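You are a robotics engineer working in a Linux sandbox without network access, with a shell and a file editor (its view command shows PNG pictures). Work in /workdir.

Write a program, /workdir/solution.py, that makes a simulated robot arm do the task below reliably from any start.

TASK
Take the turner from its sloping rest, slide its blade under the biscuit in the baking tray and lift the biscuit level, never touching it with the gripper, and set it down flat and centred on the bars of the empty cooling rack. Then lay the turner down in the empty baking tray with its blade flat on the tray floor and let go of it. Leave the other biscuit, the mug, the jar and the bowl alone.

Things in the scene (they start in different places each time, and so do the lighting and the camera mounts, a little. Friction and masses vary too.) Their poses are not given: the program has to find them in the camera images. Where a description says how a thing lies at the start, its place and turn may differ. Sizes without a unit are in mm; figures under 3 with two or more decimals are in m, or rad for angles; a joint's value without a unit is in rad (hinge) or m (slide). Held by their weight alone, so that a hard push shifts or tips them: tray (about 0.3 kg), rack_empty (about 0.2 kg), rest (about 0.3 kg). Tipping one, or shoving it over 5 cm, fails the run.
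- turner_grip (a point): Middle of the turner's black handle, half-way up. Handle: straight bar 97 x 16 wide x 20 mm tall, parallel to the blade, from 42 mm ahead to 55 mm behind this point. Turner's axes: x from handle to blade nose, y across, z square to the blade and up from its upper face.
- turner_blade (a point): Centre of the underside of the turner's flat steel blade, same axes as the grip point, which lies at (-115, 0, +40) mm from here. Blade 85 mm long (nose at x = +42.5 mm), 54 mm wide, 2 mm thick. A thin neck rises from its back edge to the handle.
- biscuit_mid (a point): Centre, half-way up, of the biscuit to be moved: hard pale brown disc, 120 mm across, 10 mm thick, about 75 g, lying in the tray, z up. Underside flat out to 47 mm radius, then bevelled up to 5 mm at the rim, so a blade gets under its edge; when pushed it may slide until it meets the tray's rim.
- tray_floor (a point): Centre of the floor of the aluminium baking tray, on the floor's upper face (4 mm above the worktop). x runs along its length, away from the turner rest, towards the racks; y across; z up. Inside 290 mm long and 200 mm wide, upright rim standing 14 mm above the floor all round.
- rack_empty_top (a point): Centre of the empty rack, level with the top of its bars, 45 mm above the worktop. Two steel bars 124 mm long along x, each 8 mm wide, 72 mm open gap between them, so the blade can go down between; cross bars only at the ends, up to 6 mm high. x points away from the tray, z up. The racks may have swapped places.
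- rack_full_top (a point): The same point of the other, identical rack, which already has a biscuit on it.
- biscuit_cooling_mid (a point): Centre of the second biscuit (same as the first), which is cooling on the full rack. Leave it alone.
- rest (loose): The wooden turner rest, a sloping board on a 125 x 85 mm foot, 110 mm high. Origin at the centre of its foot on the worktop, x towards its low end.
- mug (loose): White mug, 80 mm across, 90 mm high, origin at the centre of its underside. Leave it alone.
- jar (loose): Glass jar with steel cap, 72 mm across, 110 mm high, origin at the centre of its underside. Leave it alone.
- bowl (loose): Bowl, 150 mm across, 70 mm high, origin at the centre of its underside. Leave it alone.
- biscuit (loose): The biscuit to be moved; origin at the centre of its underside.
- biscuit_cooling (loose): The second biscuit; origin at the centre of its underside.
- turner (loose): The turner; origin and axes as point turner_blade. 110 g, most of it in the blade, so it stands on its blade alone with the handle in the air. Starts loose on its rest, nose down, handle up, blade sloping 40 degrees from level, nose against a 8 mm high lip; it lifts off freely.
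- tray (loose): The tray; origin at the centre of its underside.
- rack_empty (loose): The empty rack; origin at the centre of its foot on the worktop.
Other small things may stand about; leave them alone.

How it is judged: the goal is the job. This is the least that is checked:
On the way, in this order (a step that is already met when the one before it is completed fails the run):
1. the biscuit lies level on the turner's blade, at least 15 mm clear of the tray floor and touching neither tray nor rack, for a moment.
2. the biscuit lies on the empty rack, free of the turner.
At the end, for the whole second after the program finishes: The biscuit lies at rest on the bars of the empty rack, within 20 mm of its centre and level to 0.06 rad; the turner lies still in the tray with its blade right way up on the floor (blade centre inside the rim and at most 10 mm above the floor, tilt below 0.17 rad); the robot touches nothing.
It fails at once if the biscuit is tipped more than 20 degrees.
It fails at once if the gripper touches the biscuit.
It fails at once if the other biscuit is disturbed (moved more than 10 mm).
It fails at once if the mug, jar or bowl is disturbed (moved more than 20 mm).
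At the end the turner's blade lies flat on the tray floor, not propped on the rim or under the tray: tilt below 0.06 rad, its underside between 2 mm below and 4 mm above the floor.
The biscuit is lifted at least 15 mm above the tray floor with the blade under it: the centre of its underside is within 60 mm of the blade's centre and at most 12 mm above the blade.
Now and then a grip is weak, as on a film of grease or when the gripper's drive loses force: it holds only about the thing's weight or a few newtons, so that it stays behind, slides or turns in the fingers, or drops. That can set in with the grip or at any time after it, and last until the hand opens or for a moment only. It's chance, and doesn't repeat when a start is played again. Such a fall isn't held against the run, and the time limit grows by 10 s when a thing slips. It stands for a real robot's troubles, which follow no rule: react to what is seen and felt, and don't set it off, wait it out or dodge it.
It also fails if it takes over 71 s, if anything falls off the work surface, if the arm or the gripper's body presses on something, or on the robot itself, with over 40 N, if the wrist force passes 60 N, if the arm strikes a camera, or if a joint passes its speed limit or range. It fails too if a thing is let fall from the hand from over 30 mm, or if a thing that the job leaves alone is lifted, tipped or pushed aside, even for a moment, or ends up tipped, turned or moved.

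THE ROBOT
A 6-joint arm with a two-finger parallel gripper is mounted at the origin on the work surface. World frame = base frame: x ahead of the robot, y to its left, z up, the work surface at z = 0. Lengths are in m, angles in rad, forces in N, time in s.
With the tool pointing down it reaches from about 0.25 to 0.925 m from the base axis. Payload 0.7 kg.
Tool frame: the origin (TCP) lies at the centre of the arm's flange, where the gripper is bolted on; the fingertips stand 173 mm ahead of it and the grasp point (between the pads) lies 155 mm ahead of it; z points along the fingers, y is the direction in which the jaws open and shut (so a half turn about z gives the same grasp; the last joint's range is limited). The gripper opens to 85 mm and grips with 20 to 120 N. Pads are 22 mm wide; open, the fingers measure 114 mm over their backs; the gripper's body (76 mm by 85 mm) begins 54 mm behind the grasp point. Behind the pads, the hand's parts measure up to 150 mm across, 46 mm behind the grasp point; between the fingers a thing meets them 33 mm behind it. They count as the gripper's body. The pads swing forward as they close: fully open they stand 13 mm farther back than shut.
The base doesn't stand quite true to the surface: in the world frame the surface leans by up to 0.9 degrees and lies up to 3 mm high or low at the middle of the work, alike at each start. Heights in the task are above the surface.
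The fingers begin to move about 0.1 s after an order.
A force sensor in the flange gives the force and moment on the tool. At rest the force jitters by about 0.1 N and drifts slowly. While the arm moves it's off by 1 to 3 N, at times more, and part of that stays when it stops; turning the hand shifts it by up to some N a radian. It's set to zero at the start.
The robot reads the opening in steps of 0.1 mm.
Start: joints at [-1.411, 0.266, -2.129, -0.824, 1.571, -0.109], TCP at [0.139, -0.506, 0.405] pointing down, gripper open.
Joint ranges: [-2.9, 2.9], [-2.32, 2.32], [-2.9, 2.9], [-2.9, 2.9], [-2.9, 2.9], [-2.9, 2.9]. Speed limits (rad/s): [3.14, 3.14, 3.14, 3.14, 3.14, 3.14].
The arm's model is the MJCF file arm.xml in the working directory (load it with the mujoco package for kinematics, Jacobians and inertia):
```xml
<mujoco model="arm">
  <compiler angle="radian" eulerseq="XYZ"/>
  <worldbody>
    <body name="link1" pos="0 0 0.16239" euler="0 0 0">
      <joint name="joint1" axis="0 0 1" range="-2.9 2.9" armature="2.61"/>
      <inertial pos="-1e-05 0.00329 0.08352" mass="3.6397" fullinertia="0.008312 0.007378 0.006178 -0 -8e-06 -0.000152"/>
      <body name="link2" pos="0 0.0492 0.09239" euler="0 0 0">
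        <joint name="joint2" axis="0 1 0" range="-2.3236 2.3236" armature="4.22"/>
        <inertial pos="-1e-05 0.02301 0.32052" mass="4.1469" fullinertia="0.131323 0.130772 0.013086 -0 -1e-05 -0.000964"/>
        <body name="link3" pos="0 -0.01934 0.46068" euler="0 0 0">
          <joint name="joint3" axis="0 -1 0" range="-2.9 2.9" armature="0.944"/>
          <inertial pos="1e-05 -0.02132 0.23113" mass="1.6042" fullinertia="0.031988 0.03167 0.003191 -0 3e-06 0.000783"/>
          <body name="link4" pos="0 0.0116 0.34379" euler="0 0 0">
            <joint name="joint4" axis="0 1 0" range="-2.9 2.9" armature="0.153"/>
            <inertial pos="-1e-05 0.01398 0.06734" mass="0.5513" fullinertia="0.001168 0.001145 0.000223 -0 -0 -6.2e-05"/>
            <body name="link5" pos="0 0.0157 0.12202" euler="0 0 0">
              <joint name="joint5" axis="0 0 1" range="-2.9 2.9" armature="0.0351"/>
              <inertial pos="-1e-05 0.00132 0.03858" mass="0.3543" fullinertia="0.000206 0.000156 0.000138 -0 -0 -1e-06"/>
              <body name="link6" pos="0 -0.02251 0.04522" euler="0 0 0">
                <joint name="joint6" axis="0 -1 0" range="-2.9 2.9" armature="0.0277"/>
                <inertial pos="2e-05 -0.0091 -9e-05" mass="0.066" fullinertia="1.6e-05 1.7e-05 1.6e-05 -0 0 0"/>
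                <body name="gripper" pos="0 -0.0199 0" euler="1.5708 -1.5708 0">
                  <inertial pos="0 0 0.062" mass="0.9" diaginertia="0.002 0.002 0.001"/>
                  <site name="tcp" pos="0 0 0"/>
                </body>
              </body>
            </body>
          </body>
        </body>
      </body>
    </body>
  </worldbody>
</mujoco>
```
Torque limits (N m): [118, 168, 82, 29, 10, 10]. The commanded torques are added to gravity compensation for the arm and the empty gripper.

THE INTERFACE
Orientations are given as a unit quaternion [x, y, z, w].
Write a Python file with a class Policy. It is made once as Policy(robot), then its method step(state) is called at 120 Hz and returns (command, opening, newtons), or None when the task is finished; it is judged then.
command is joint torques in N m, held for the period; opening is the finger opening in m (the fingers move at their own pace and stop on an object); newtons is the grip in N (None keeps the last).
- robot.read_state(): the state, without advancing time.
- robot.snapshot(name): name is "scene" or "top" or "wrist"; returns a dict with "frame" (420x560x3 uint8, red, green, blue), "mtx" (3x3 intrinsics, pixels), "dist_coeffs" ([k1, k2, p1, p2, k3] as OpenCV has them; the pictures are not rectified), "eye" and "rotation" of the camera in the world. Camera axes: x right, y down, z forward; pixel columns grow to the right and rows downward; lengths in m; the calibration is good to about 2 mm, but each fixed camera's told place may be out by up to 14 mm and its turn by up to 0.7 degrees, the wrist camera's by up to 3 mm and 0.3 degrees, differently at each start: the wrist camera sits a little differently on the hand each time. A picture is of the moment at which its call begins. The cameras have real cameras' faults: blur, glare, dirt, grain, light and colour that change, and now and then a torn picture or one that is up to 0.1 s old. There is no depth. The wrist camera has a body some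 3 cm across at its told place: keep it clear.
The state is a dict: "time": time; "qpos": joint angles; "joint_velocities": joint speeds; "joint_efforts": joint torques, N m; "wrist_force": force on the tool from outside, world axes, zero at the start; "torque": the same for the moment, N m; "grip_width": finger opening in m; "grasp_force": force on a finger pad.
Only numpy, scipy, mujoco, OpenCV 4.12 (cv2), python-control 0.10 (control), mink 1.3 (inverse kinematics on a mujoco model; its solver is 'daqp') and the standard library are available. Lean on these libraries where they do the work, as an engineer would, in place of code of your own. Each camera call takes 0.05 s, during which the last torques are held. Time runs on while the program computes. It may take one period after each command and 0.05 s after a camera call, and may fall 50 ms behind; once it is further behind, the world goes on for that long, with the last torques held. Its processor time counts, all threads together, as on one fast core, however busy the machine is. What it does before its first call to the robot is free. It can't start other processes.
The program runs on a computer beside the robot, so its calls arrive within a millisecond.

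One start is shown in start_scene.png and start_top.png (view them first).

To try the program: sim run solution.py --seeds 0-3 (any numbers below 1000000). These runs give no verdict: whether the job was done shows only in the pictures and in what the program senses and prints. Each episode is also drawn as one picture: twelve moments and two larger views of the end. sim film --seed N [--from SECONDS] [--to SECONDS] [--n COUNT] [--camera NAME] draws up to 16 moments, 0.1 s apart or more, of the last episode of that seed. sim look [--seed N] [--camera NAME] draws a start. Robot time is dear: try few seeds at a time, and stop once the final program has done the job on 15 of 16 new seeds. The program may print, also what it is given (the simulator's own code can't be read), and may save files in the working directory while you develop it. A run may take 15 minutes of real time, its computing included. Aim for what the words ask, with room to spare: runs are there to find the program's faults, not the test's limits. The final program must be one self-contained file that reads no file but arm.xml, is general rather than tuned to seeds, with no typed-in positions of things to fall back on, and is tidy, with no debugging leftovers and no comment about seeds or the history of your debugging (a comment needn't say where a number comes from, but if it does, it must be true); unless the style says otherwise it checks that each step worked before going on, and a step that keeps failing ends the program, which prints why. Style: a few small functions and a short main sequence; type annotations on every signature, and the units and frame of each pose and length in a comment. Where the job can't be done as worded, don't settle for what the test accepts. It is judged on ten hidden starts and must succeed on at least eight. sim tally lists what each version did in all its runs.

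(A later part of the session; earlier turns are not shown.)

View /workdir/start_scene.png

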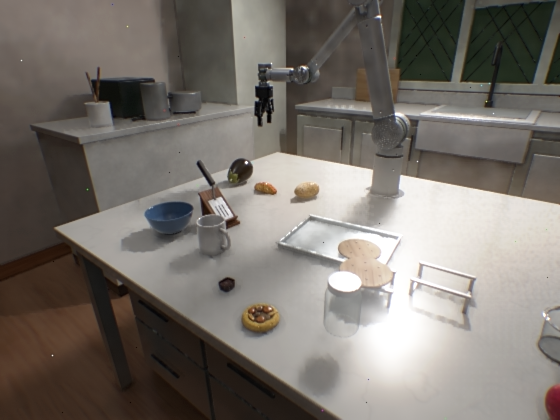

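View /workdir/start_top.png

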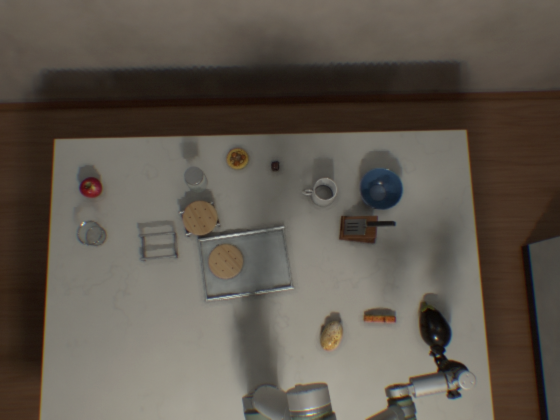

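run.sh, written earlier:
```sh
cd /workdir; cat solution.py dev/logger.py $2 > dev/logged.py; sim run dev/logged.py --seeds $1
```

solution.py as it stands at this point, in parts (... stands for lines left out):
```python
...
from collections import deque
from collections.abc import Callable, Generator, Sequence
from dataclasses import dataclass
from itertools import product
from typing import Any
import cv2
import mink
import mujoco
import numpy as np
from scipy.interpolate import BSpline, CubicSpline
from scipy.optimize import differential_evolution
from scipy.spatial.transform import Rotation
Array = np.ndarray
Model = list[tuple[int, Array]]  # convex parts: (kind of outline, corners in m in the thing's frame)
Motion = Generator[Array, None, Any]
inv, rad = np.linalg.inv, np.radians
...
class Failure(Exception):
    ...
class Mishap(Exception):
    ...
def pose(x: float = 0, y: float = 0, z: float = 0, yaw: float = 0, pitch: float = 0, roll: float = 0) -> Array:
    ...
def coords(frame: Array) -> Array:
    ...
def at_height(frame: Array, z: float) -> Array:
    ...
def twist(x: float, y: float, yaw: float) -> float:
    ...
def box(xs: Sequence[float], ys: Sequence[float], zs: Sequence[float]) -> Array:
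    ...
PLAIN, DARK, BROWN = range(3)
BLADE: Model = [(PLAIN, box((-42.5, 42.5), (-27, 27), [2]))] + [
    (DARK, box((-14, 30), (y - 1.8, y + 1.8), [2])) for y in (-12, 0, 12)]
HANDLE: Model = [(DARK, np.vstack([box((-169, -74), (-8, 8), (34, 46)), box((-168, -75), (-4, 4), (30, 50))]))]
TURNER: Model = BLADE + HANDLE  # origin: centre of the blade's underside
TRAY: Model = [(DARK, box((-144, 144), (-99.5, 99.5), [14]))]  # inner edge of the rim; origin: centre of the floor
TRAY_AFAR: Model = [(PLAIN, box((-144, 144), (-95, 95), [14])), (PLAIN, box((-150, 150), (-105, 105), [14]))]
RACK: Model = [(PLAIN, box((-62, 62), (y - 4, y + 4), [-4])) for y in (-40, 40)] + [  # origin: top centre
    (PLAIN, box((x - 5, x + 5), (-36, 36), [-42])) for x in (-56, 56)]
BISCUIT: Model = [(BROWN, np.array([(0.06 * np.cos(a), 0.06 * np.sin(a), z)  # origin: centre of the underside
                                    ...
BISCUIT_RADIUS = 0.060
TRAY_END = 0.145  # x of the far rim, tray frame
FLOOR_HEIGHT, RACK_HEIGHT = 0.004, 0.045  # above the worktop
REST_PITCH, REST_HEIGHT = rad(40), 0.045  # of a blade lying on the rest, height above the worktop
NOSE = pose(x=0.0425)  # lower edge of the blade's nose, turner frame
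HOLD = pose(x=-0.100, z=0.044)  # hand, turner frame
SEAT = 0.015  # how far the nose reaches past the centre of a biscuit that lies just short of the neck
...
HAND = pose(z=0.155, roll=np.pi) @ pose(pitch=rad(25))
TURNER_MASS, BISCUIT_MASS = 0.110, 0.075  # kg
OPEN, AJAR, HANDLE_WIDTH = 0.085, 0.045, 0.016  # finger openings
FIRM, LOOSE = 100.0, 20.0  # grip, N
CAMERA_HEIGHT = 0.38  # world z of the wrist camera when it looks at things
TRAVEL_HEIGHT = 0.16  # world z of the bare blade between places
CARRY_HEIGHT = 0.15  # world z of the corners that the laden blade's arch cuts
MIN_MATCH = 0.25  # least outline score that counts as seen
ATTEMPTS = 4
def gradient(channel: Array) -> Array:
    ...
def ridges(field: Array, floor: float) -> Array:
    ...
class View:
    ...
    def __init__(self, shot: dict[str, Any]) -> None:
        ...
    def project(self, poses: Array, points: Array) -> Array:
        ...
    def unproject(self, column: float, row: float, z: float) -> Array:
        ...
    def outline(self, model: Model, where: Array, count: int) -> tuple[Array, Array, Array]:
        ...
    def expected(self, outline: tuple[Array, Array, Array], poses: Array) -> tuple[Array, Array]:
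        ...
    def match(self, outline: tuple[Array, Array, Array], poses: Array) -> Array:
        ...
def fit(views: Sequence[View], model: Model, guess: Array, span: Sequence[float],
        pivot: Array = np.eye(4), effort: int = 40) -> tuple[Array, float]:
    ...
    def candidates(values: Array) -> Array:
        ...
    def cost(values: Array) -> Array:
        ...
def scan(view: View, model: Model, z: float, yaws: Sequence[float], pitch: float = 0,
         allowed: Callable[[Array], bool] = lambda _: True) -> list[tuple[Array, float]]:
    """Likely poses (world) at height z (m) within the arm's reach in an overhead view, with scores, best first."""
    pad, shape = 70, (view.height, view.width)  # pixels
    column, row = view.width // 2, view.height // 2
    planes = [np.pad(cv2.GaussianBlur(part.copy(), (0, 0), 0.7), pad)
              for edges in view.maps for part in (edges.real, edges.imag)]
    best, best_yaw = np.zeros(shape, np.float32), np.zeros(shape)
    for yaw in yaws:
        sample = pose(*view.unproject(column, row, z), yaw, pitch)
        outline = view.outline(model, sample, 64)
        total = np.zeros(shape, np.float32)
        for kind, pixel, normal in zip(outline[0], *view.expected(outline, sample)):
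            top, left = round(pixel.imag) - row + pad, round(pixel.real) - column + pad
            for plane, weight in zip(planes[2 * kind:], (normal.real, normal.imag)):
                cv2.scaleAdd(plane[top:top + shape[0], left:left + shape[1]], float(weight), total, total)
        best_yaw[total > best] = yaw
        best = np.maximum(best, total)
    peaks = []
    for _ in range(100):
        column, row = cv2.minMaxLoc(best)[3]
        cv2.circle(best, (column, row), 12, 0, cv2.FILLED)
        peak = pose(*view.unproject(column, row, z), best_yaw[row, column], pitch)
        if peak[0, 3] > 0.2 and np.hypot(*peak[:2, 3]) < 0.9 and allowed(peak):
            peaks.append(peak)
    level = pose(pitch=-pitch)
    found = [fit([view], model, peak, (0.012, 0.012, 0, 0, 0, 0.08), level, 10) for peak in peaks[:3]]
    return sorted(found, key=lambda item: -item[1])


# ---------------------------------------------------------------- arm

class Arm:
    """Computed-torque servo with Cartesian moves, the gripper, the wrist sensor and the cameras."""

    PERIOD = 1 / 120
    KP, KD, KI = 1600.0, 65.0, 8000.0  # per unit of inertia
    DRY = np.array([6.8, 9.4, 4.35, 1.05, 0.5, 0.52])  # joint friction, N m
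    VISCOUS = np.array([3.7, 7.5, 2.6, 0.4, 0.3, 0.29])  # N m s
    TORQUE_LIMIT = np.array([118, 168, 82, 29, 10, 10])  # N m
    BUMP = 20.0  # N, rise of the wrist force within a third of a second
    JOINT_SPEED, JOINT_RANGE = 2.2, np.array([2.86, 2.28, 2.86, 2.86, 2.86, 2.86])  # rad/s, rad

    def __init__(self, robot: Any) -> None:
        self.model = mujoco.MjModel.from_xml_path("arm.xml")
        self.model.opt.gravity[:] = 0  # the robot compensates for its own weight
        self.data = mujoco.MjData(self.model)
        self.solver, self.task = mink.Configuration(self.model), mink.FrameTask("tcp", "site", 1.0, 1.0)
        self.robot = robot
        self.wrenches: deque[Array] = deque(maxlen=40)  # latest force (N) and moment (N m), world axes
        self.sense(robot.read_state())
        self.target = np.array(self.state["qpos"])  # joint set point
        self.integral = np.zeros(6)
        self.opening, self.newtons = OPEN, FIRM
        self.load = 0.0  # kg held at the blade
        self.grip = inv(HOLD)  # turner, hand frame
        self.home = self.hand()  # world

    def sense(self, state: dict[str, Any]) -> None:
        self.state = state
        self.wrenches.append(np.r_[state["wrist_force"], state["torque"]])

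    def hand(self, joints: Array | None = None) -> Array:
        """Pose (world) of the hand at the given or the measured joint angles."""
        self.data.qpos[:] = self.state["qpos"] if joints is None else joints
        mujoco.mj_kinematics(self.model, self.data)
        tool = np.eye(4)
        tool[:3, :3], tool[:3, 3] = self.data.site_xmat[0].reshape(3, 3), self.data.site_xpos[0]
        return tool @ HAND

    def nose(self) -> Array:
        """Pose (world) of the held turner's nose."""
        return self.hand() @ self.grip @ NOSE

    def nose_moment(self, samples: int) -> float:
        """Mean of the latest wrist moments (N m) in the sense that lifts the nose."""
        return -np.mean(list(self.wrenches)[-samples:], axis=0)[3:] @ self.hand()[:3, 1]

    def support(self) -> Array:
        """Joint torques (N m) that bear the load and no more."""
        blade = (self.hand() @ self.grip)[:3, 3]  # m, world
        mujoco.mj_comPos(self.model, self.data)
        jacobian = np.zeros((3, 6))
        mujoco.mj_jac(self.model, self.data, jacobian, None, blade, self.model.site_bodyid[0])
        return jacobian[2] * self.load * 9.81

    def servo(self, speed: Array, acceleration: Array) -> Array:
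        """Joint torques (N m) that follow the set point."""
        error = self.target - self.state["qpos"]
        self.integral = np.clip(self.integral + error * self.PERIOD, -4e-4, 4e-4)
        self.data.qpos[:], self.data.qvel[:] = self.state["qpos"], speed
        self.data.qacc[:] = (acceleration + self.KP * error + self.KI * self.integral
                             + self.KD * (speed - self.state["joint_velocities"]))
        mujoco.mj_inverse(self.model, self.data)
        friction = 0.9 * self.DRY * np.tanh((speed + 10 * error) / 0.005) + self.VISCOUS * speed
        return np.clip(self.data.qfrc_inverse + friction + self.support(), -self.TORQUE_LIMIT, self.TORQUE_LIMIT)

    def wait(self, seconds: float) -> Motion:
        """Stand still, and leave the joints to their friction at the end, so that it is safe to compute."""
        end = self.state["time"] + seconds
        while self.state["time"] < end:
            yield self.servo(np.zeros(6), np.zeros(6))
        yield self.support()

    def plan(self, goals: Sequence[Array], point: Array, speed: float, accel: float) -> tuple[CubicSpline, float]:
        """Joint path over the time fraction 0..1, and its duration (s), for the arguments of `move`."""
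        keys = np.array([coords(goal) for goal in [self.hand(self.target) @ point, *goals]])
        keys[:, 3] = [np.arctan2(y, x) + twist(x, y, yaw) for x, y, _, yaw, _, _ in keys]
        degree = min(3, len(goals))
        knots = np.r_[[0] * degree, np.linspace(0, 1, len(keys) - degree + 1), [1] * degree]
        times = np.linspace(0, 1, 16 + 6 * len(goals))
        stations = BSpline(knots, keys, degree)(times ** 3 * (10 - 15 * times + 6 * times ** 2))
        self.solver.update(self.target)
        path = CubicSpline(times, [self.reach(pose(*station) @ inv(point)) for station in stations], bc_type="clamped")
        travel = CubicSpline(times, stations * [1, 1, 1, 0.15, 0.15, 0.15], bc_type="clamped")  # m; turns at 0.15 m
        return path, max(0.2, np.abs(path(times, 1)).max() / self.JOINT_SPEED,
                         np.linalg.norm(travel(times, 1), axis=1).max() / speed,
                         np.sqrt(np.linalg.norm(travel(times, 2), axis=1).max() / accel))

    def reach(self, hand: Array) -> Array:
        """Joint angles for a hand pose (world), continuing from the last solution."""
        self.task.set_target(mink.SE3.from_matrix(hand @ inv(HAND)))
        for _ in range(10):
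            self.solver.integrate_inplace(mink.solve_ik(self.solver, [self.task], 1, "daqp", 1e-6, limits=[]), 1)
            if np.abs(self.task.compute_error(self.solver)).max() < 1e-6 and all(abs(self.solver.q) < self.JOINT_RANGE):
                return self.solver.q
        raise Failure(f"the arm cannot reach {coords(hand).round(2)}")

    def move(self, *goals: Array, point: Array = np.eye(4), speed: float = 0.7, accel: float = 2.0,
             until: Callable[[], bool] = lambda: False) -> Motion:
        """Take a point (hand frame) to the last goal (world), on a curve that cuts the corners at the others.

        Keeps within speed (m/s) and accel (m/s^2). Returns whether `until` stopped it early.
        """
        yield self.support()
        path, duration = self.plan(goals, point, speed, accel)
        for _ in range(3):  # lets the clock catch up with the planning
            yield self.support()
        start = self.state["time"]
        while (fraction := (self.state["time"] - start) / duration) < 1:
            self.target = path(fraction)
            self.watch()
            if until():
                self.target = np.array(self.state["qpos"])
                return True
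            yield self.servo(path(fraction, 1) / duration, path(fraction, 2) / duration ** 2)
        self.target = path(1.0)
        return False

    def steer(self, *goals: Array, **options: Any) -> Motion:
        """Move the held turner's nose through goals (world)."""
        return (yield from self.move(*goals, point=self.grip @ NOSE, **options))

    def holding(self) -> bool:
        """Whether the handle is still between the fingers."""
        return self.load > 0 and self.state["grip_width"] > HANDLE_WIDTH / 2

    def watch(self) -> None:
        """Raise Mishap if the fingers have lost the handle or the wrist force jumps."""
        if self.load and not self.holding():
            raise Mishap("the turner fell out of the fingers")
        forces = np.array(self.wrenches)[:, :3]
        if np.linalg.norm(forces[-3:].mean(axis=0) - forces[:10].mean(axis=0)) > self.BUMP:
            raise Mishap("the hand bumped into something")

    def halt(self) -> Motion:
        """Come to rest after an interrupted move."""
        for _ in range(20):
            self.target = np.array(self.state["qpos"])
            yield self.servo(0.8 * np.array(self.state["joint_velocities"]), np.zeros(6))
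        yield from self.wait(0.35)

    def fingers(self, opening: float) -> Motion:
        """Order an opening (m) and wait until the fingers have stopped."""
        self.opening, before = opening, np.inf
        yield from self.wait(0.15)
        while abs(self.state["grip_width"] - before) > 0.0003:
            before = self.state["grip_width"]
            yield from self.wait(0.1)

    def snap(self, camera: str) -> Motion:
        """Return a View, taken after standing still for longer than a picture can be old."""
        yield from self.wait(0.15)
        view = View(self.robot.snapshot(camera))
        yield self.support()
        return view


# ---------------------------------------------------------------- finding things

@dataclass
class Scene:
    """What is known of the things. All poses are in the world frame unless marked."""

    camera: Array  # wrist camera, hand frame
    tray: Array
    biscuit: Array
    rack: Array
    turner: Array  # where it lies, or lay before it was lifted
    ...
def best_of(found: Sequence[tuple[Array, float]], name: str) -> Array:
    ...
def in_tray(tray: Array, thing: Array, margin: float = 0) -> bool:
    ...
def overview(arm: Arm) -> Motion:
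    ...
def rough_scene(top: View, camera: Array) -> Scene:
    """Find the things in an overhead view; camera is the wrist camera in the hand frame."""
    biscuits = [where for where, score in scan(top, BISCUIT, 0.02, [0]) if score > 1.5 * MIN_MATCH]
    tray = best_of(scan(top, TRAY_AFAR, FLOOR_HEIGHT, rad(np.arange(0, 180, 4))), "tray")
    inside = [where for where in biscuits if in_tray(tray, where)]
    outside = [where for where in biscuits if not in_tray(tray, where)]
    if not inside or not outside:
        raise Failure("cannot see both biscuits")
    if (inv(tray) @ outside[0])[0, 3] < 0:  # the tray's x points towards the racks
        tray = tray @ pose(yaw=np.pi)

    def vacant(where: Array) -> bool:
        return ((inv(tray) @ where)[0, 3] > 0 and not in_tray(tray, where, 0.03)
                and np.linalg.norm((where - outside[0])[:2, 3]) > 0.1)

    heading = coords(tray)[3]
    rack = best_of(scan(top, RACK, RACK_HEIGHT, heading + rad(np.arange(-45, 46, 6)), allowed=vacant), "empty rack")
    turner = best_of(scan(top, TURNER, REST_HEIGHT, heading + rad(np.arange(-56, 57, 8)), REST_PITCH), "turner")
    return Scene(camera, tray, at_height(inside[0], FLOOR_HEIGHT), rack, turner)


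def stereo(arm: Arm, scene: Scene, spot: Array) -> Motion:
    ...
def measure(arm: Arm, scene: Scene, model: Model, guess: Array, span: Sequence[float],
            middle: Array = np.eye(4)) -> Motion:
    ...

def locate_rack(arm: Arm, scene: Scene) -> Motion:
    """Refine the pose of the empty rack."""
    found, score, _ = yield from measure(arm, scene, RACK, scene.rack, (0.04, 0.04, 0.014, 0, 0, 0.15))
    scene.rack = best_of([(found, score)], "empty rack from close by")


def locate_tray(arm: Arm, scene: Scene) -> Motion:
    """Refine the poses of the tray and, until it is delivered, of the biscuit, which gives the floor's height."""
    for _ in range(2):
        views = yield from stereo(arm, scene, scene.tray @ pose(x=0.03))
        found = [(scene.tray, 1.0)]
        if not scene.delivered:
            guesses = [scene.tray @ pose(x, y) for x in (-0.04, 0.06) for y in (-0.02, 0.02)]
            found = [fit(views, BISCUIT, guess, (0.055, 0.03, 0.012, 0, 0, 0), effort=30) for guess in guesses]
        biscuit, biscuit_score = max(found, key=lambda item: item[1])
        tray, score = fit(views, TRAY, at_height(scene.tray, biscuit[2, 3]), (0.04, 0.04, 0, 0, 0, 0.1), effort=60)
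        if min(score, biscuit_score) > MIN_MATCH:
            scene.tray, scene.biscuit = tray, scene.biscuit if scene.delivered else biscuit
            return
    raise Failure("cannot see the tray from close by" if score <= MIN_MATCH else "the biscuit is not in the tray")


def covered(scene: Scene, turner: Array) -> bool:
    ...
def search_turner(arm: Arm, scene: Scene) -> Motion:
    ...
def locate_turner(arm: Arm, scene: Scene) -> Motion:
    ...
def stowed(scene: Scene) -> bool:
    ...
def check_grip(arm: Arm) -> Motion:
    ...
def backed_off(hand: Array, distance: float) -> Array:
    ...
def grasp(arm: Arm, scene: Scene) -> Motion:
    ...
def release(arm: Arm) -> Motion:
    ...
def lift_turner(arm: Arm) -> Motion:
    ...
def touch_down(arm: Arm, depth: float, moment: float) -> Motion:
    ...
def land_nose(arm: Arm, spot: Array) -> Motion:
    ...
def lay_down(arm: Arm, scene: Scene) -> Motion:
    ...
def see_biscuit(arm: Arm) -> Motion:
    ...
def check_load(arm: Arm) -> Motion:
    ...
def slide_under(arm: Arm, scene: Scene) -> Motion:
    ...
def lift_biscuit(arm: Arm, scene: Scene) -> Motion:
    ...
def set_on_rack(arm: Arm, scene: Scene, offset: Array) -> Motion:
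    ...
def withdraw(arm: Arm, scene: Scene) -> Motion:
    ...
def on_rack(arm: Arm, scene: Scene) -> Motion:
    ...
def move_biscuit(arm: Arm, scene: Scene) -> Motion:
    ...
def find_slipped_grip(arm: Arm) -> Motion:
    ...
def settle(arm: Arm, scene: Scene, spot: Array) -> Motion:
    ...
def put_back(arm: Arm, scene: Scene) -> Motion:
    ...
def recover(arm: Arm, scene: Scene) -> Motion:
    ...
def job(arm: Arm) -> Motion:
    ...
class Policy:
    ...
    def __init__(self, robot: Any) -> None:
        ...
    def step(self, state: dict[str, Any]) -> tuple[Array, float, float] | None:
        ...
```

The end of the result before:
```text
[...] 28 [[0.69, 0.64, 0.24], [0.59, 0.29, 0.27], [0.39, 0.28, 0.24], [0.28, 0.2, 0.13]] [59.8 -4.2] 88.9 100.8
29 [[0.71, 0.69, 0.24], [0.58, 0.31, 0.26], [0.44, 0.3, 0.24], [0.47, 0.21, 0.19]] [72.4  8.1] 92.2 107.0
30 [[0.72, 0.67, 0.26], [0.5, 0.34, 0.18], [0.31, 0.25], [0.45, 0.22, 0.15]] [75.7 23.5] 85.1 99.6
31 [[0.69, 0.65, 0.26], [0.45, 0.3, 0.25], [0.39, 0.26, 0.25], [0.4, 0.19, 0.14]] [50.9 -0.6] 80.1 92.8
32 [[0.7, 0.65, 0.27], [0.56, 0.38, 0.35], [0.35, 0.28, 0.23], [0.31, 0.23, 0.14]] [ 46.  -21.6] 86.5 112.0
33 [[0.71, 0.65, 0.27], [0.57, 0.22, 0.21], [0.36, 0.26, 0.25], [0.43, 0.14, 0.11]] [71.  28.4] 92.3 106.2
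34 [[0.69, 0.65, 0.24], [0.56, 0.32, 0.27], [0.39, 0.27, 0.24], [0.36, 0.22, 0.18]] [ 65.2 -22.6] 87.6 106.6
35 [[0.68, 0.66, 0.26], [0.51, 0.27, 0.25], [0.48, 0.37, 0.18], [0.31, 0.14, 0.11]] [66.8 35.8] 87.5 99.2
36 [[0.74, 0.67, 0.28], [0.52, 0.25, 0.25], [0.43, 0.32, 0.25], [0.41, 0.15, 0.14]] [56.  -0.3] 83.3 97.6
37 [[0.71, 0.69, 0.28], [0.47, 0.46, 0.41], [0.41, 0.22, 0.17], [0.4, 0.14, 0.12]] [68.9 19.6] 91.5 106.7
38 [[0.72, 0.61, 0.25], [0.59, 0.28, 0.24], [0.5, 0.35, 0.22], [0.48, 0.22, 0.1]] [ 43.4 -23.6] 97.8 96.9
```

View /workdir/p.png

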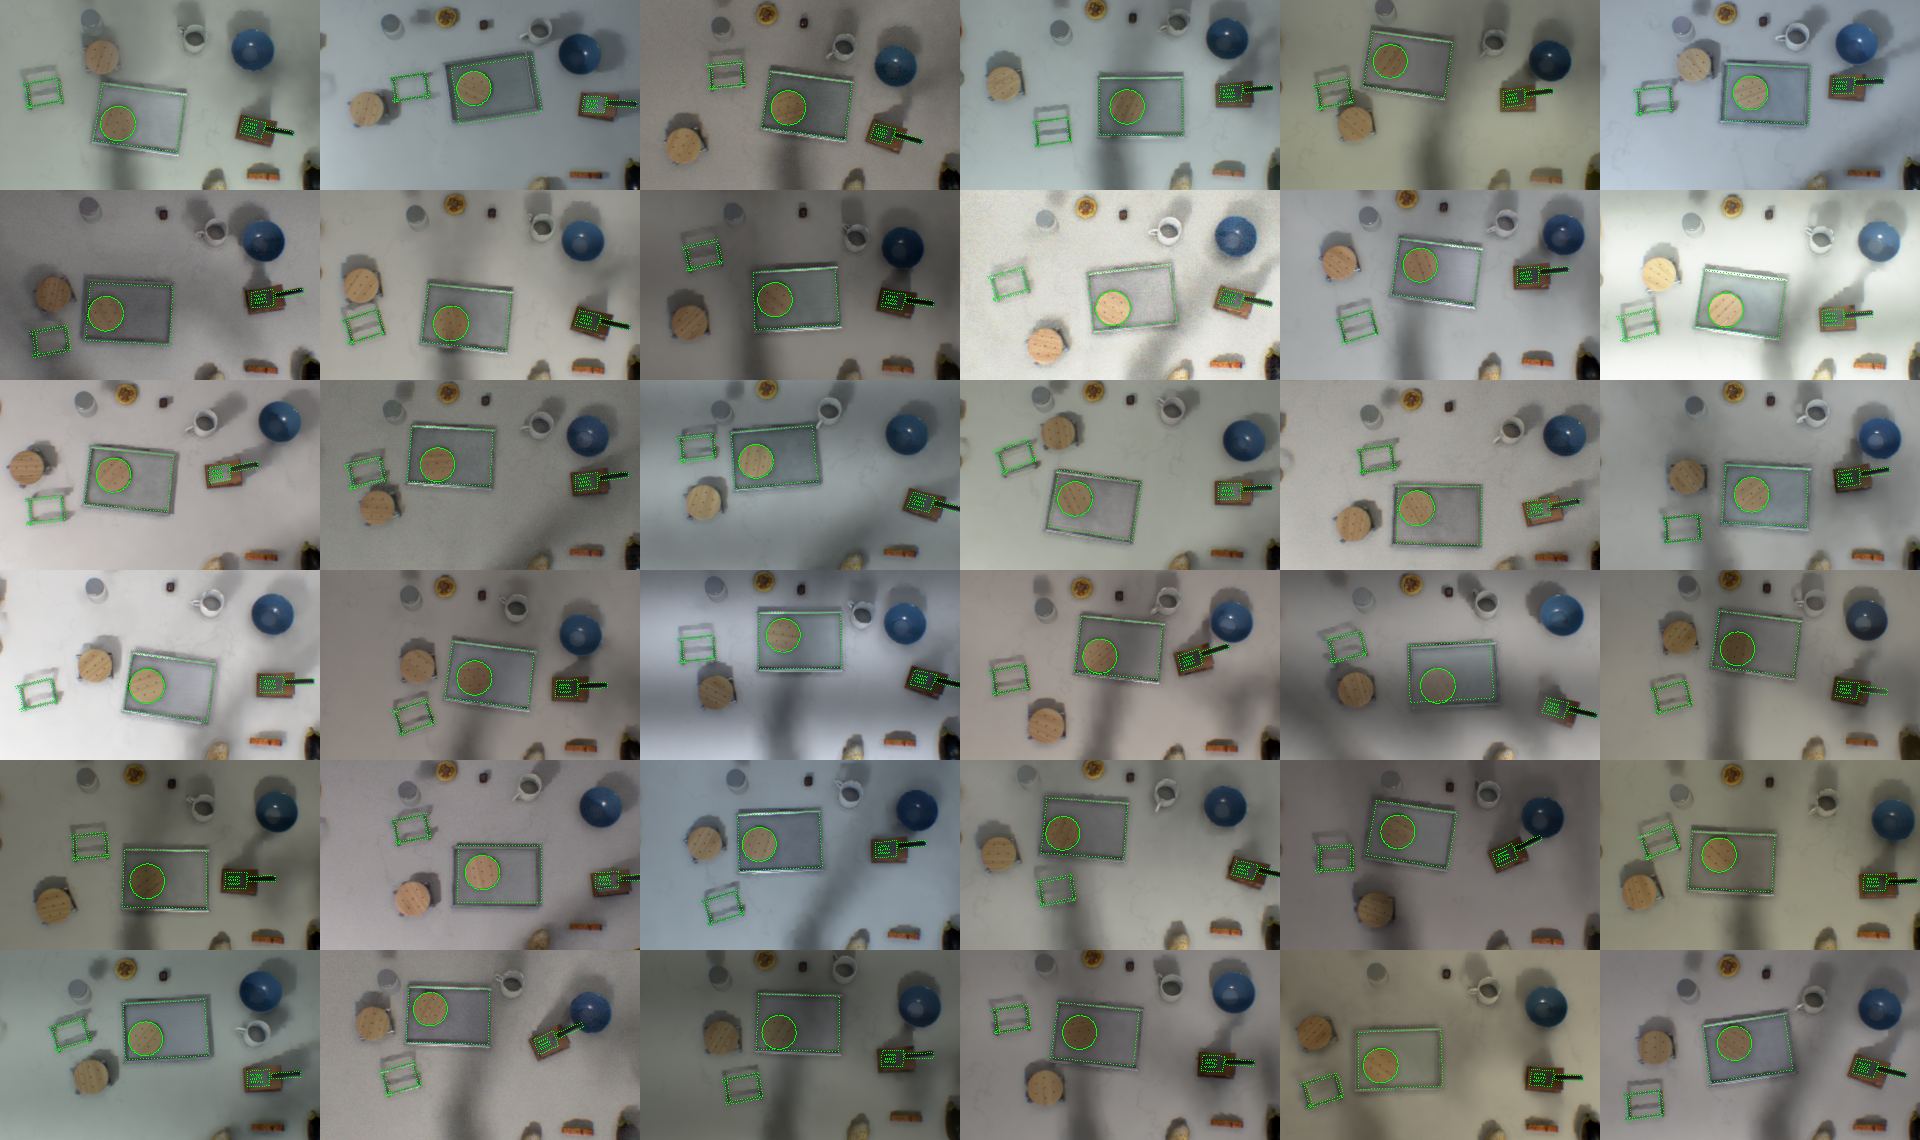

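```bash
cd /workdir; python - <<'E'
exec(open('dev/ed.py').read())
rep("level, 10) for peak","level, 20) for peak")
rep('''    turner: Array  # where''','''    rack_candidates: list[Array]  # as seen from afar, likeliest first
    turner: Array  # where''')
rep("scan(top, BISCUIT, 0.02, [0]) if","scan(top, BISCUIT, 0.02, [0])[:2] if")
rep('''    rack = best_of(scan(top, RACK, RACK_HEIGHT, heading + rad(np.arange(-45, 46, 6)), allowed=vacant), "empty rack")
''','''    racks = scan(top, RACK, RACK_HEIGHT, heading + rad(np.arange(-45, 46, 5)), allowed=vacant)
''')
rep("heading + rad(np.arange(-56, 57, 8))","heading + rad(np.arange(-55, 56, 5))")
rep('''    return Scene(camera, tray, at_height(inside[0], FLOOR_HEIGHT), rack, turner)''',
'''    return Scene(camera, tray, inside[0], best_of(racks, "empty rack"), [where for where, _ in racks], turner)''')
between('''    """Refine the pose of the empty rack."""''',"def locate_tray",'''    """Confirm and refine the pose of the empty rack, which from afar is easily taken for a shadow."""
    found = []
    for guess in scene.rack_candidates:
        where, score, _ = yield from measure(arm, scene, RACK, guess, (0.04, 0.04, 0.014, 0, 0, 0.15))
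        found.append((where, score))
        if score > 1.4 * MIN_MATCH:
            break
    scene.rack = best_of(found, "empty rack from close by")


''')
save()
E
time bash dev/run.sh 24,30,4,14
```

```text
seed 24: ran (44.08 s, 1.57 s of it while the program computed)
  peaks (forces smoothed over 0.04 s; joint_speed as a share of its limit): {'wrist_N': 18.64, 'joint_speed': 0.65}
  printed:
    0.0 overview
    0.4 locate_rack
       fit RACK [579.7 232.   50.9  96.4   0.    0. ] s=0.41 vs guess [-0.1  0.  -0.3 -0.1  0.   0. ]
    4.6 locate_tray
       fit BISCUIT [470.1  32.4   3.3  90.4   0.    0. ] s=0.64 vs guess [-15.  -23.9  -0.7   0.    0.    0. ]
       fit TRAY [473.9 -33.5   3.3  90.4   0.    0. ] s=0.48 vs guess [-20.9  -7.3   0.    0.    0.    0. ]
       -> biscuit in tray [65.9  3.4  0. ]
    6.6 locate_turner
       fit TURNER [ 473.3 -271.7   51.5   86.1   39.4   -0.4] s=0.60 vs guess [ 0.1 -0.1  0.4  0.3 -0.6 -1.1]
       -> [ 473.1 -272.    51.3   85.7   40.     0.5] [0.58, 0.59, 0.6]
    8.7 grasp
    10.4 slide_under
    10.4 lift_turner
    10.9 check_grip
       fit BLADE [ 469.  -282.9   71.1   85.7   46.6    0.5] s=0.69 vs guess [ -5.3   3.3 -11.2   0.    6.6   0. ]
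    Starting again: the turner has slipped in the fingers
    11.4 recover
    11.9 put_back
    While putting the turner down: the hand bumped into something
    13.0 release
    14.0 locate_tray
       fit BISCUIT [470.2  32.3   3.6  90.4   0.    0. ] s=0.64 vs guess [  5.8 -16.7   0.3   0.    0.    0. ]
       fit TRAY [474.  -34.3   3.6  90.5   0.    0. ] s=0.46 vs guess [-0.8 -0.1  0.   0.1  0.   0. ]
       -> biscuit in tray [66.6  3.2  0. ]
    15.8 locate_turner
       fit TURNER [ 471.7 -272.5   51.1   84.6   39.4   -0.2] s=0.57 vs guess [-0.  -0.   0.5  0.  -0.6  0. ]
       -> [ 471.6 -272.8   50.7   84.6   40.    -0.2] [0.56, 0.56, 0.57]
    17.9 grasp
    19.7 slide_under
    19.7 lift_turner
    20.2 check_grip
       fit BLADE [ 469.7 -272.1   77.4   84.6   39.1   -0.2] s=0.67 vs guess [-0.7  2.   1.6  0.  -0.9  0. ]
       -> grip [-0.7  2.   0.   0.   0.   0. ] w 0.014144
    22.3 check_grip
       fit BLADE [471.  -76.7 113.9  90.5  14.    0. ] s=0.66 vs guess [-0.3  2.1  0.1  0.  -0.   0. ]
       -> grip [-0.3  2.1  0.   0.   0.   0. ] w 0.014144
    23.1 touch_down
       -> -0.24236259209849895 nose [470.9 -35.7   3.9  90.5  14.   -0. ]
    27.1 see_biscuit
       fit BISCUIT [468.9  52.3   6.4  90.5   2.    0. ] s=0.41 vs guess [-16.    1.1  -0.    0.    0.    0. ]
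       -> [31.5  1.1 -0. ]
    27.5 see_biscuit
       fit BISCUIT [468.9  52.3   6.5  90.5   2.    0. ] s=0.43 vs guess [-20.4   1.   -0.   -0.    0.    0. ]
       -> [27.1  1.  -0. ]
    27.7 lift_biscuit
    28.6 see_biscuit
       fit BISCUIT [469.6  42.4  27.5  90.5   0.    0. ] s=0.43 vs guess [-20.3   1.   -0.4  -0.    0.   -0. ]
       -> [27.2  1.  -0.4]
    28.8 set_on_rack
    30.6 see_biscuit
       fit BISCUIT [579.4 232.1  59.2  96.4   0.   -0. ] s=0.43 vs guess [-20.    0.9  -1.7   0.    0.   -0. ]
       -> [27.5  0.9 -1.7]
    30.8 touch_down
       -> -0.5915472031251435 nose [578.6 247.2  46.8  96.4   0.   -0. ]
    32.2 withdraw
    34.9 on_rack
       fit BISCUIT [579.3 232.7  45.1  96.4   0.    0. ] s=0.47 vs guess [ 0.7  0.4 -4.7 -0.   0.   0. ]
    35.1 lay_down
    36.2 check_grip
       fit BLADE [473.7  22.9 105.7  90.5   1.    0. ] s=0.54 vs guess [-0.7  2.1  0.8 -0.  -0.5  0. ]
       -> grip [-0.7  2.1  0.   0.   0.   0. ] w 0.014008
    37.0 touch_down
       -> -0.4311546807819668 nose [473.3  65.7   5.1  90.5   1.5  -0. ]
    38.6 release
    39.7 locate_tray
       fit TRAY [474.  -34.2   3.6  90.5   0.    0. ] s=0.46 vs guess [ 0.1 -0.   0.   0.   0.   0. ]
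       -> biscuit in tray [ 265.2 -108.2   46.2]
    41.3 locate_turner
       fit TURNER [473.9  24.8   6.2  91.3  -1.9  -5.1] s=0.45 vs guess [-0.2 -0.7  1.2  1.4 -1.9 -5.1]
       -> [473.2  25.    5.   89.9   0.    0. ] [0.45, 0.44, 0.45]
    Done: the biscuit is on the rack and the turner lies in the tray.
    dev/data/run_1799218446417059331.pkl
seed 30: ran (35.29 s, 1.14 s of it while the program computed)
  peaks (forces smoothed over 0.04 s; joint_speed as a share of its limit): {'wrist_N': 8.59, 'joint_speed': 0.7}
  printed:
    0.0 overview
    0.4 locate_rack
       fit RACK [618.4 282.5  48.4 106.6   0.    0. ] s=0.46 vs guess [-0. -0.  0. -0.  0.  0.]
    4.6 locate_tray
       fit BISCUIT [600.2  19.    4.8  91.8   0.    0. ] s=0.64 vs guess [13.2 -7.8  0.8 -0.   0.   0. ]
       fit TRAY [624.2 -52.3   4.8  91.7   0.    0. ] s=0.56 vs guess [ 1.2 -9.6  0.  -0.   0.   0. ]
       -> biscuit in tray [72.  21.9  0. ]
    6.6 locate_turner
       fit TURNER [ 441.6 -363.6   50.1   89.9   39.5   -0. ] s=0.58 vs guess [ 0.3 -0.1 -0.1  0.7 -0.4 -2.3]
       -> [ 441.5 -363.7   50.4   89.1   40.     1.8] [0.55, 0.55, 0.58]
    8.9 grasp
    10.7 slide_under
    10.7 lift_turner
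    11.2 check_grip
       fit BLADE [ 441.6 -363.    78.1   89.    38.6    1.7] s=0.66 vs guess [-0.9  0.3  2.5 -0.  -1.4 -0. ]
       -> grip [-0.9  0.3  0.   0.   0.   0. ] w 0.01428
    13.7 check_grip
       fit BLADE [603.7 -89.8 116.5  91.8  13.2  -0. ] s=0.54 vs guess [-0.6  0.   1.5  0.  -0.8 -0. ]
       -> grip [-0.6  0.   0.   0.   0.   0. ] w 0.01428
    14.5 touch_down
       -> -0.21414927747610796 nose [602.4 -48.9   4.7  91.7  14.   -0. ]
    18.3 see_biscuit
       fit BISCUIT [599.2  31.1   6.6  91.8   2.1   0. ] s=0.41 vs guess [-18.5   0.4  -0.5  -0.    0.    0. ]
       -> [29.   0.4 -0.5]
    18.5 lift_biscuit
    19.4 see_biscuit
       fit BISCUIT [603.6  21.   27.7  91.7   0.    0. ] s=0.42 vs guess [-18.8   0.7  -0.7   0.    0.    0. ]
       -> [28.7  0.7 -0.7]
    19.6 set_on_rack
    21.6 see_biscuit
       fit BISCUIT [617.9 282.   57.6 106.6   0.   -0. ] s=0.41 vs guess [-18.8   0.9  -0.9   0.    0.   -0. ]
       -> [28.7  0.9 -0.9]
    21.8 touch_down
       -> -0.6112229147791061 nose [614.7 295.7  45.8 106.6   0.   -0. ]
    23.1 withdraw
    25.8 on_rack
       fit BISCUIT [617.8 282.8  44.2 106.6   0.    0. ] s=0.44 vs guess [ 0.5  0.5 -4.6 -0.   0.   0. ]
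    26.0 lay_down
    27.4 check_grip
       fit BLADE [622.5   5.3 107.7  91.7   0.6   0. ] s=0.46 vs guess [-0.8  0.2  1.6 -0.  -0.9  0. ]
       -> grip [-0.8  0.2  0.   0.   0.   0. ] w 0.01428
    28.2 touch_down
       -> -0.40118856881560305 nose [621.4  47.6   5.1  91.7   1.5  -0. ]
    29.8 release
    30.9 locate_tray
       fit TRAY [624.2 -51.7   4.8  91.7   0.    0. ] s=0.56 vs guess [ 0.5  0.1  0.  -0.   0.   0. ]
       -> biscuit in tray [334.2  -4.1  44. ]
    32.5 locate_turner
       fit TURNER [621.8   8.    6.1  91.3  -1.3   1.1] s=0.46 vs guess [ 0.1  0.1  0.4 -0.2 -1.3  1.1]
       -> [621.9   7.9   5.7  91.5   0.    0. ] [0.45, 0.45, 0.46]
    Done: the biscuit is on the rack and the turner lies in the tray.
    dev/data/run_1799218446642434170.pkl
seed 4: ran (35.87 s, 1.29 s of it while the program computed)
  peaks (forces smoothed over 0.04 s; joint_speed as a share of its limit): {'wrist_N': 6.42, 'joint_speed': 0.64}
  printed:
    0.0 overview
    0.4 locate_rack
       fit RACK [559.7 354.   48.4 103.    0.    0. ] s=0.54 vs guess [-0.7  0.1  0.3  0.1  0.   0. ]
    4.9 locate_tray
       fit BISCUIT [688.9 165.3   6.6  81.7   0.    0. ] s=0.48 vs guess [ 12.7 -30.    2.6  -0.    0.    0. ]
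       fit TRAY [675.8 100.5   4.4  82.9   0.    0. ] s=0.51 vs guess [ 6.7 -6.3  0.   1.2  0.   0. ]
       -> biscuit in tray [66.1 -7.6  0. ]
    6.9 locate_turner
       fit TURNER [ 554.5 -276.2   50.5   90.7   39.6    0.1] s=0.59 vs guess [-0.1  0.   0.4 -0.  -0.4  0.2]
       -> [ 554.6 -276.4   50.2   90.7   40.    -0. ] [0.58, 0.58, 0.59]
    9.2 grasp
    10.9 slide_under
    10.9 lift_turner
    11.4 check_grip
       fit BLADE [ 554.1 -276.1   77.8   90.7   38.8   -0.1] s=0.68 vs guess [-1.4  0.6  2.1  0.  -1.2 -0. ]
       -> grip [-1.4  0.6  0.   0.   0.   0. ] w 0.01428
    14.0 check_grip
       fit BLADE [678.3  57.4 114.4  82.9  14.1  -0. ] s=0.68 vs guess [-0.5  0.4 -0.2 -0.   0.1  0. ]
       -> grip [-0.5  0.4  0.   0.   0.   0. ] w 0.01428
    14.8 touch_down
       -> -0.16582403606494317 nose [683.3  97.7   5.1  82.9  14.   -0. ]
    18.7 see_biscuit
       fit BISCUIT [694.1 184.    7.5  82.9   2.    0. ] s=0.44 vs guess [-17.6  -0.5   0.2  -0.    0.   -0. ]
       -> [29.9 -0.5  0.2]
    19.1 see_biscuit
       fit BISCUIT [694.4 183.9   7.5  82.9   2.   -0. ] s=0.45 vs guess [-20.2  -0.6   0.1  -0.    0.   -0. ]
       -> [27.3 -0.6  0.1]
    19.3 lift_biscuit
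    20.2 see_biscuit
       fit BISCUIT [691.8 174.2  28.6  82.9   0.   -0. ] s=0.45 vs guess [-20.3  -0.6  -0.2  -0.    0.    0. ]
       -> [27.2 -0.6 -0.2]
    20.4 set_on_rack
    22.2 see_biscuit
       fit BISCUIT [560.4 354.   57.4 103.   -0.    0. ] s=0.43 vs guess [-20.3  -0.7  -1.2   0.    0.   -0. ]
       -> [27.2 -0.7 -1.2]
    22.5 touch_down
       -> -0.571874436218684 nose [556.1 368.9  44.5 103.   -0.    0. ]
    23.9 withdraw
    26.5 on_rack
       fit BISCUIT [559.8 353.   44.3 103.    0.    0. ] s=0.55 vs guess [-0.9  0.1 -3.1 -0.   0.   0. ]
    26.7 lay_down
    27.9 check_grip
       fit BLADE [682.9 157.6 105.8  82.9   1.4  -0. ] s=0.64 vs guess [-0.6  0.3  0.1 -0.  -0.1 -0. ]
       -> grip [-0.6  0.3  0.   0.   0.   0. ] w 0.01428
    28.7 touch_down
       -> -0.357042498443455 nose [688.1 199.8   6.   82.9   1.5  -0. ]
    30.3 release
    31.4 locate_tray
       fit TRAY [675.9 101.2   4.4  82.9   0.    0. ] s=0.51 vs guess [ 0.6 -0.1  0.  -0.1  0.   0. ]
       -> biscuit in tray [236.4 146.8  43. ]
    33.0 locate_turner
       fit TURNER [682.7 157.5   5.3  83.8  -1.3  -2.5] s=0.54 vs guess [ 0.  -0.   0.2  0.8 -1.3 -2.5]
       -> [682.7 157.5   5.   83.    0.    0. ] [0.53, 0.53, 0.54]
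    Done: the biscuit is on the rack and the turner lies in the tray.
    dev/data/run_1799218446984479941.pkl
seed 14: ran (37.03 s, 1.25 s of it while the program computed)
  peaks (forces smoothed over 0.04 s; joint_speed as a share of its limit): {'wrist_N': 6.27, 'joint_speed': 0.63}
  printed:
    0.0 overview
    0.4 locate_rack
       fit RACK [628.7 323.5  50.6  98.4   0.    0. ] s=0.41 vs guess [ 0.  0.  0. -0.  0.  0.]
    4.9 locate_tray
       fit BISCUIT [592.5 114.4   7.3  96.6   0.    0. ] s=0.65 vs guess [ -9.8 -15.4   3.3   0.    0.    0. ]
       fit TRAY [602.3  48.    7.3  96.2   0.    0. ] s=0.53 vs guess [-16.9   2.6   0.   -0.4   0.    0. ]
       -> biscuit in tray [67.1  2.5  0. ]
    6.9 locate_turner
       fit TURNER [ 451.8 -457.2   51.7   71.2   39.6    0. ] s=0.57 vs guess [-0.2 -0.   0.6  0.  -0.4  0. ]
       -> [ 451.7 -457.4   51.1   71.1   40.    -0. ] [0.56, 0.57, 0.57]
    9.6 grasp
    11.4 slide_under
    11.4 lift_turner
    11.9 check_grip
       fit BLADE [ 452.5 -455.8   78.7   71.1   38.3   -0.1] s=0.67 vs guess [-0.2 -0.   3.  -0.  -1.7  0. ]
       -> grip [-0.2 -0.   0.   0.   0.   0. ] w 0.014144
    14.9 check_grip
       fit BLADE [604.2   5.7 121.1  96.3  12.1  -0. ] s=0.48 vs guess [-0.9  0.2  3.3 -0.  -1.9  0. ]
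       -> grip [-0.9  0.2  0.   0.   0.   0. ] w 0.014144
    15.7 touch_down
       -> -0.23862240274988636 nose [600.   46.7   5.4  96.3  14.   -0. ]
    19.6 see_biscuit
       fit BISCUIT [593.5 132.6   9.   96.3   2.    0. ] s=0.40 vs guess [-17.8  -3.    1.2   0.    0.   -0. ]
       -> [29.7 -3.   1.2]
    20.1 see_biscuit
       fit BISCUIT [593.6 132.5   9.   96.2   2.1   0. ] s=0.41 vs guess [-20.1  -3.1   1.2  -0.    0.   -0. ]
       -> [27.4 -3.1  1.2]
    20.3 lift_biscuit
    21.1 see_biscuit
       fit BISCUIT [594.9 122.4  30.1  96.2   0.    0. ] s=0.42 vs guess [-20.4  -3.    1.1   0.    0.    0. ]
       -> [27.1 -3.   1.1]
    21.4 set_on_rack
    23.1 see_biscuit
       fit BISCUIT [630.3 323.6  61.3  98.4   0.   -0. ] s=0.41 vs guess [-20.3  -2.9   0.7  -0.    0.    0. ]
       -> [27.2 -2.9  0.7]
    23.3 touch_down
       -> -0.5834051286056445 nose [625.  338.5  45.7  98.4   0.   -0. ]
    24.8 withdraw
    27.4 on_rack
       fit BISCUIT [629.8 323.7  47.   98.4   0.    0. ] s=0.46 vs guess [-0.  -1.1 -1.7 -0.   0.   0. ]
    27.6 lay_down
    28.8 check_grip
       fit BLADE [596.5 114.5 101.8  96.2   5.3   0. ] s=0.45 vs guess [ 8.3 -1.1 -6.5  0.   3.8 -0. ]
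       -> grip [ 8.3 -1.1  0.   0.   0.   0. ] w 0.014144
    29.8 touch_down
       -> -0.4310377316296193 nose [591.6 147.6   4.9  96.2   1.5  -0. ]
    31.6 release
    32.7 locate_tray
       fit TRAY [602.1  48.5   7.3  96.2   0.    0. ] s=0.54 vs guess [0.5 0.1 0.  0.  0.  0. ]
       -> biscuit in tray [270.5 -56.3  41.5]
    34.3 locate_turner
       fit TURNER [595.4  98.4   5.4  96.4   0.3  -0.6] s=0.47 vs guess [ 0.1 -0.1  0.4  0.1  0.3 -0.6]
       -> [595.4  98.3   5.   96.3   0.    0. ] [0.47, 0.47, 0.47]
    Done: the biscuit is on the rack and the turner lies in the tray.
    dev/data/run_1799218446846473809.pkl
seed 4 drawn, picture: /workdir/pics/film_12_4.png
seed 14 drawn, picture: /workdir/pics/film_12_14.png
seed 24 drawn, picture: /workdir/pics/film_12_24.png
seed 30 drawn, picture: /workdir/pics/film_12_30.png
4 run

real	2m7.164s
user	0m0.064s
sys	0m0.023s
```

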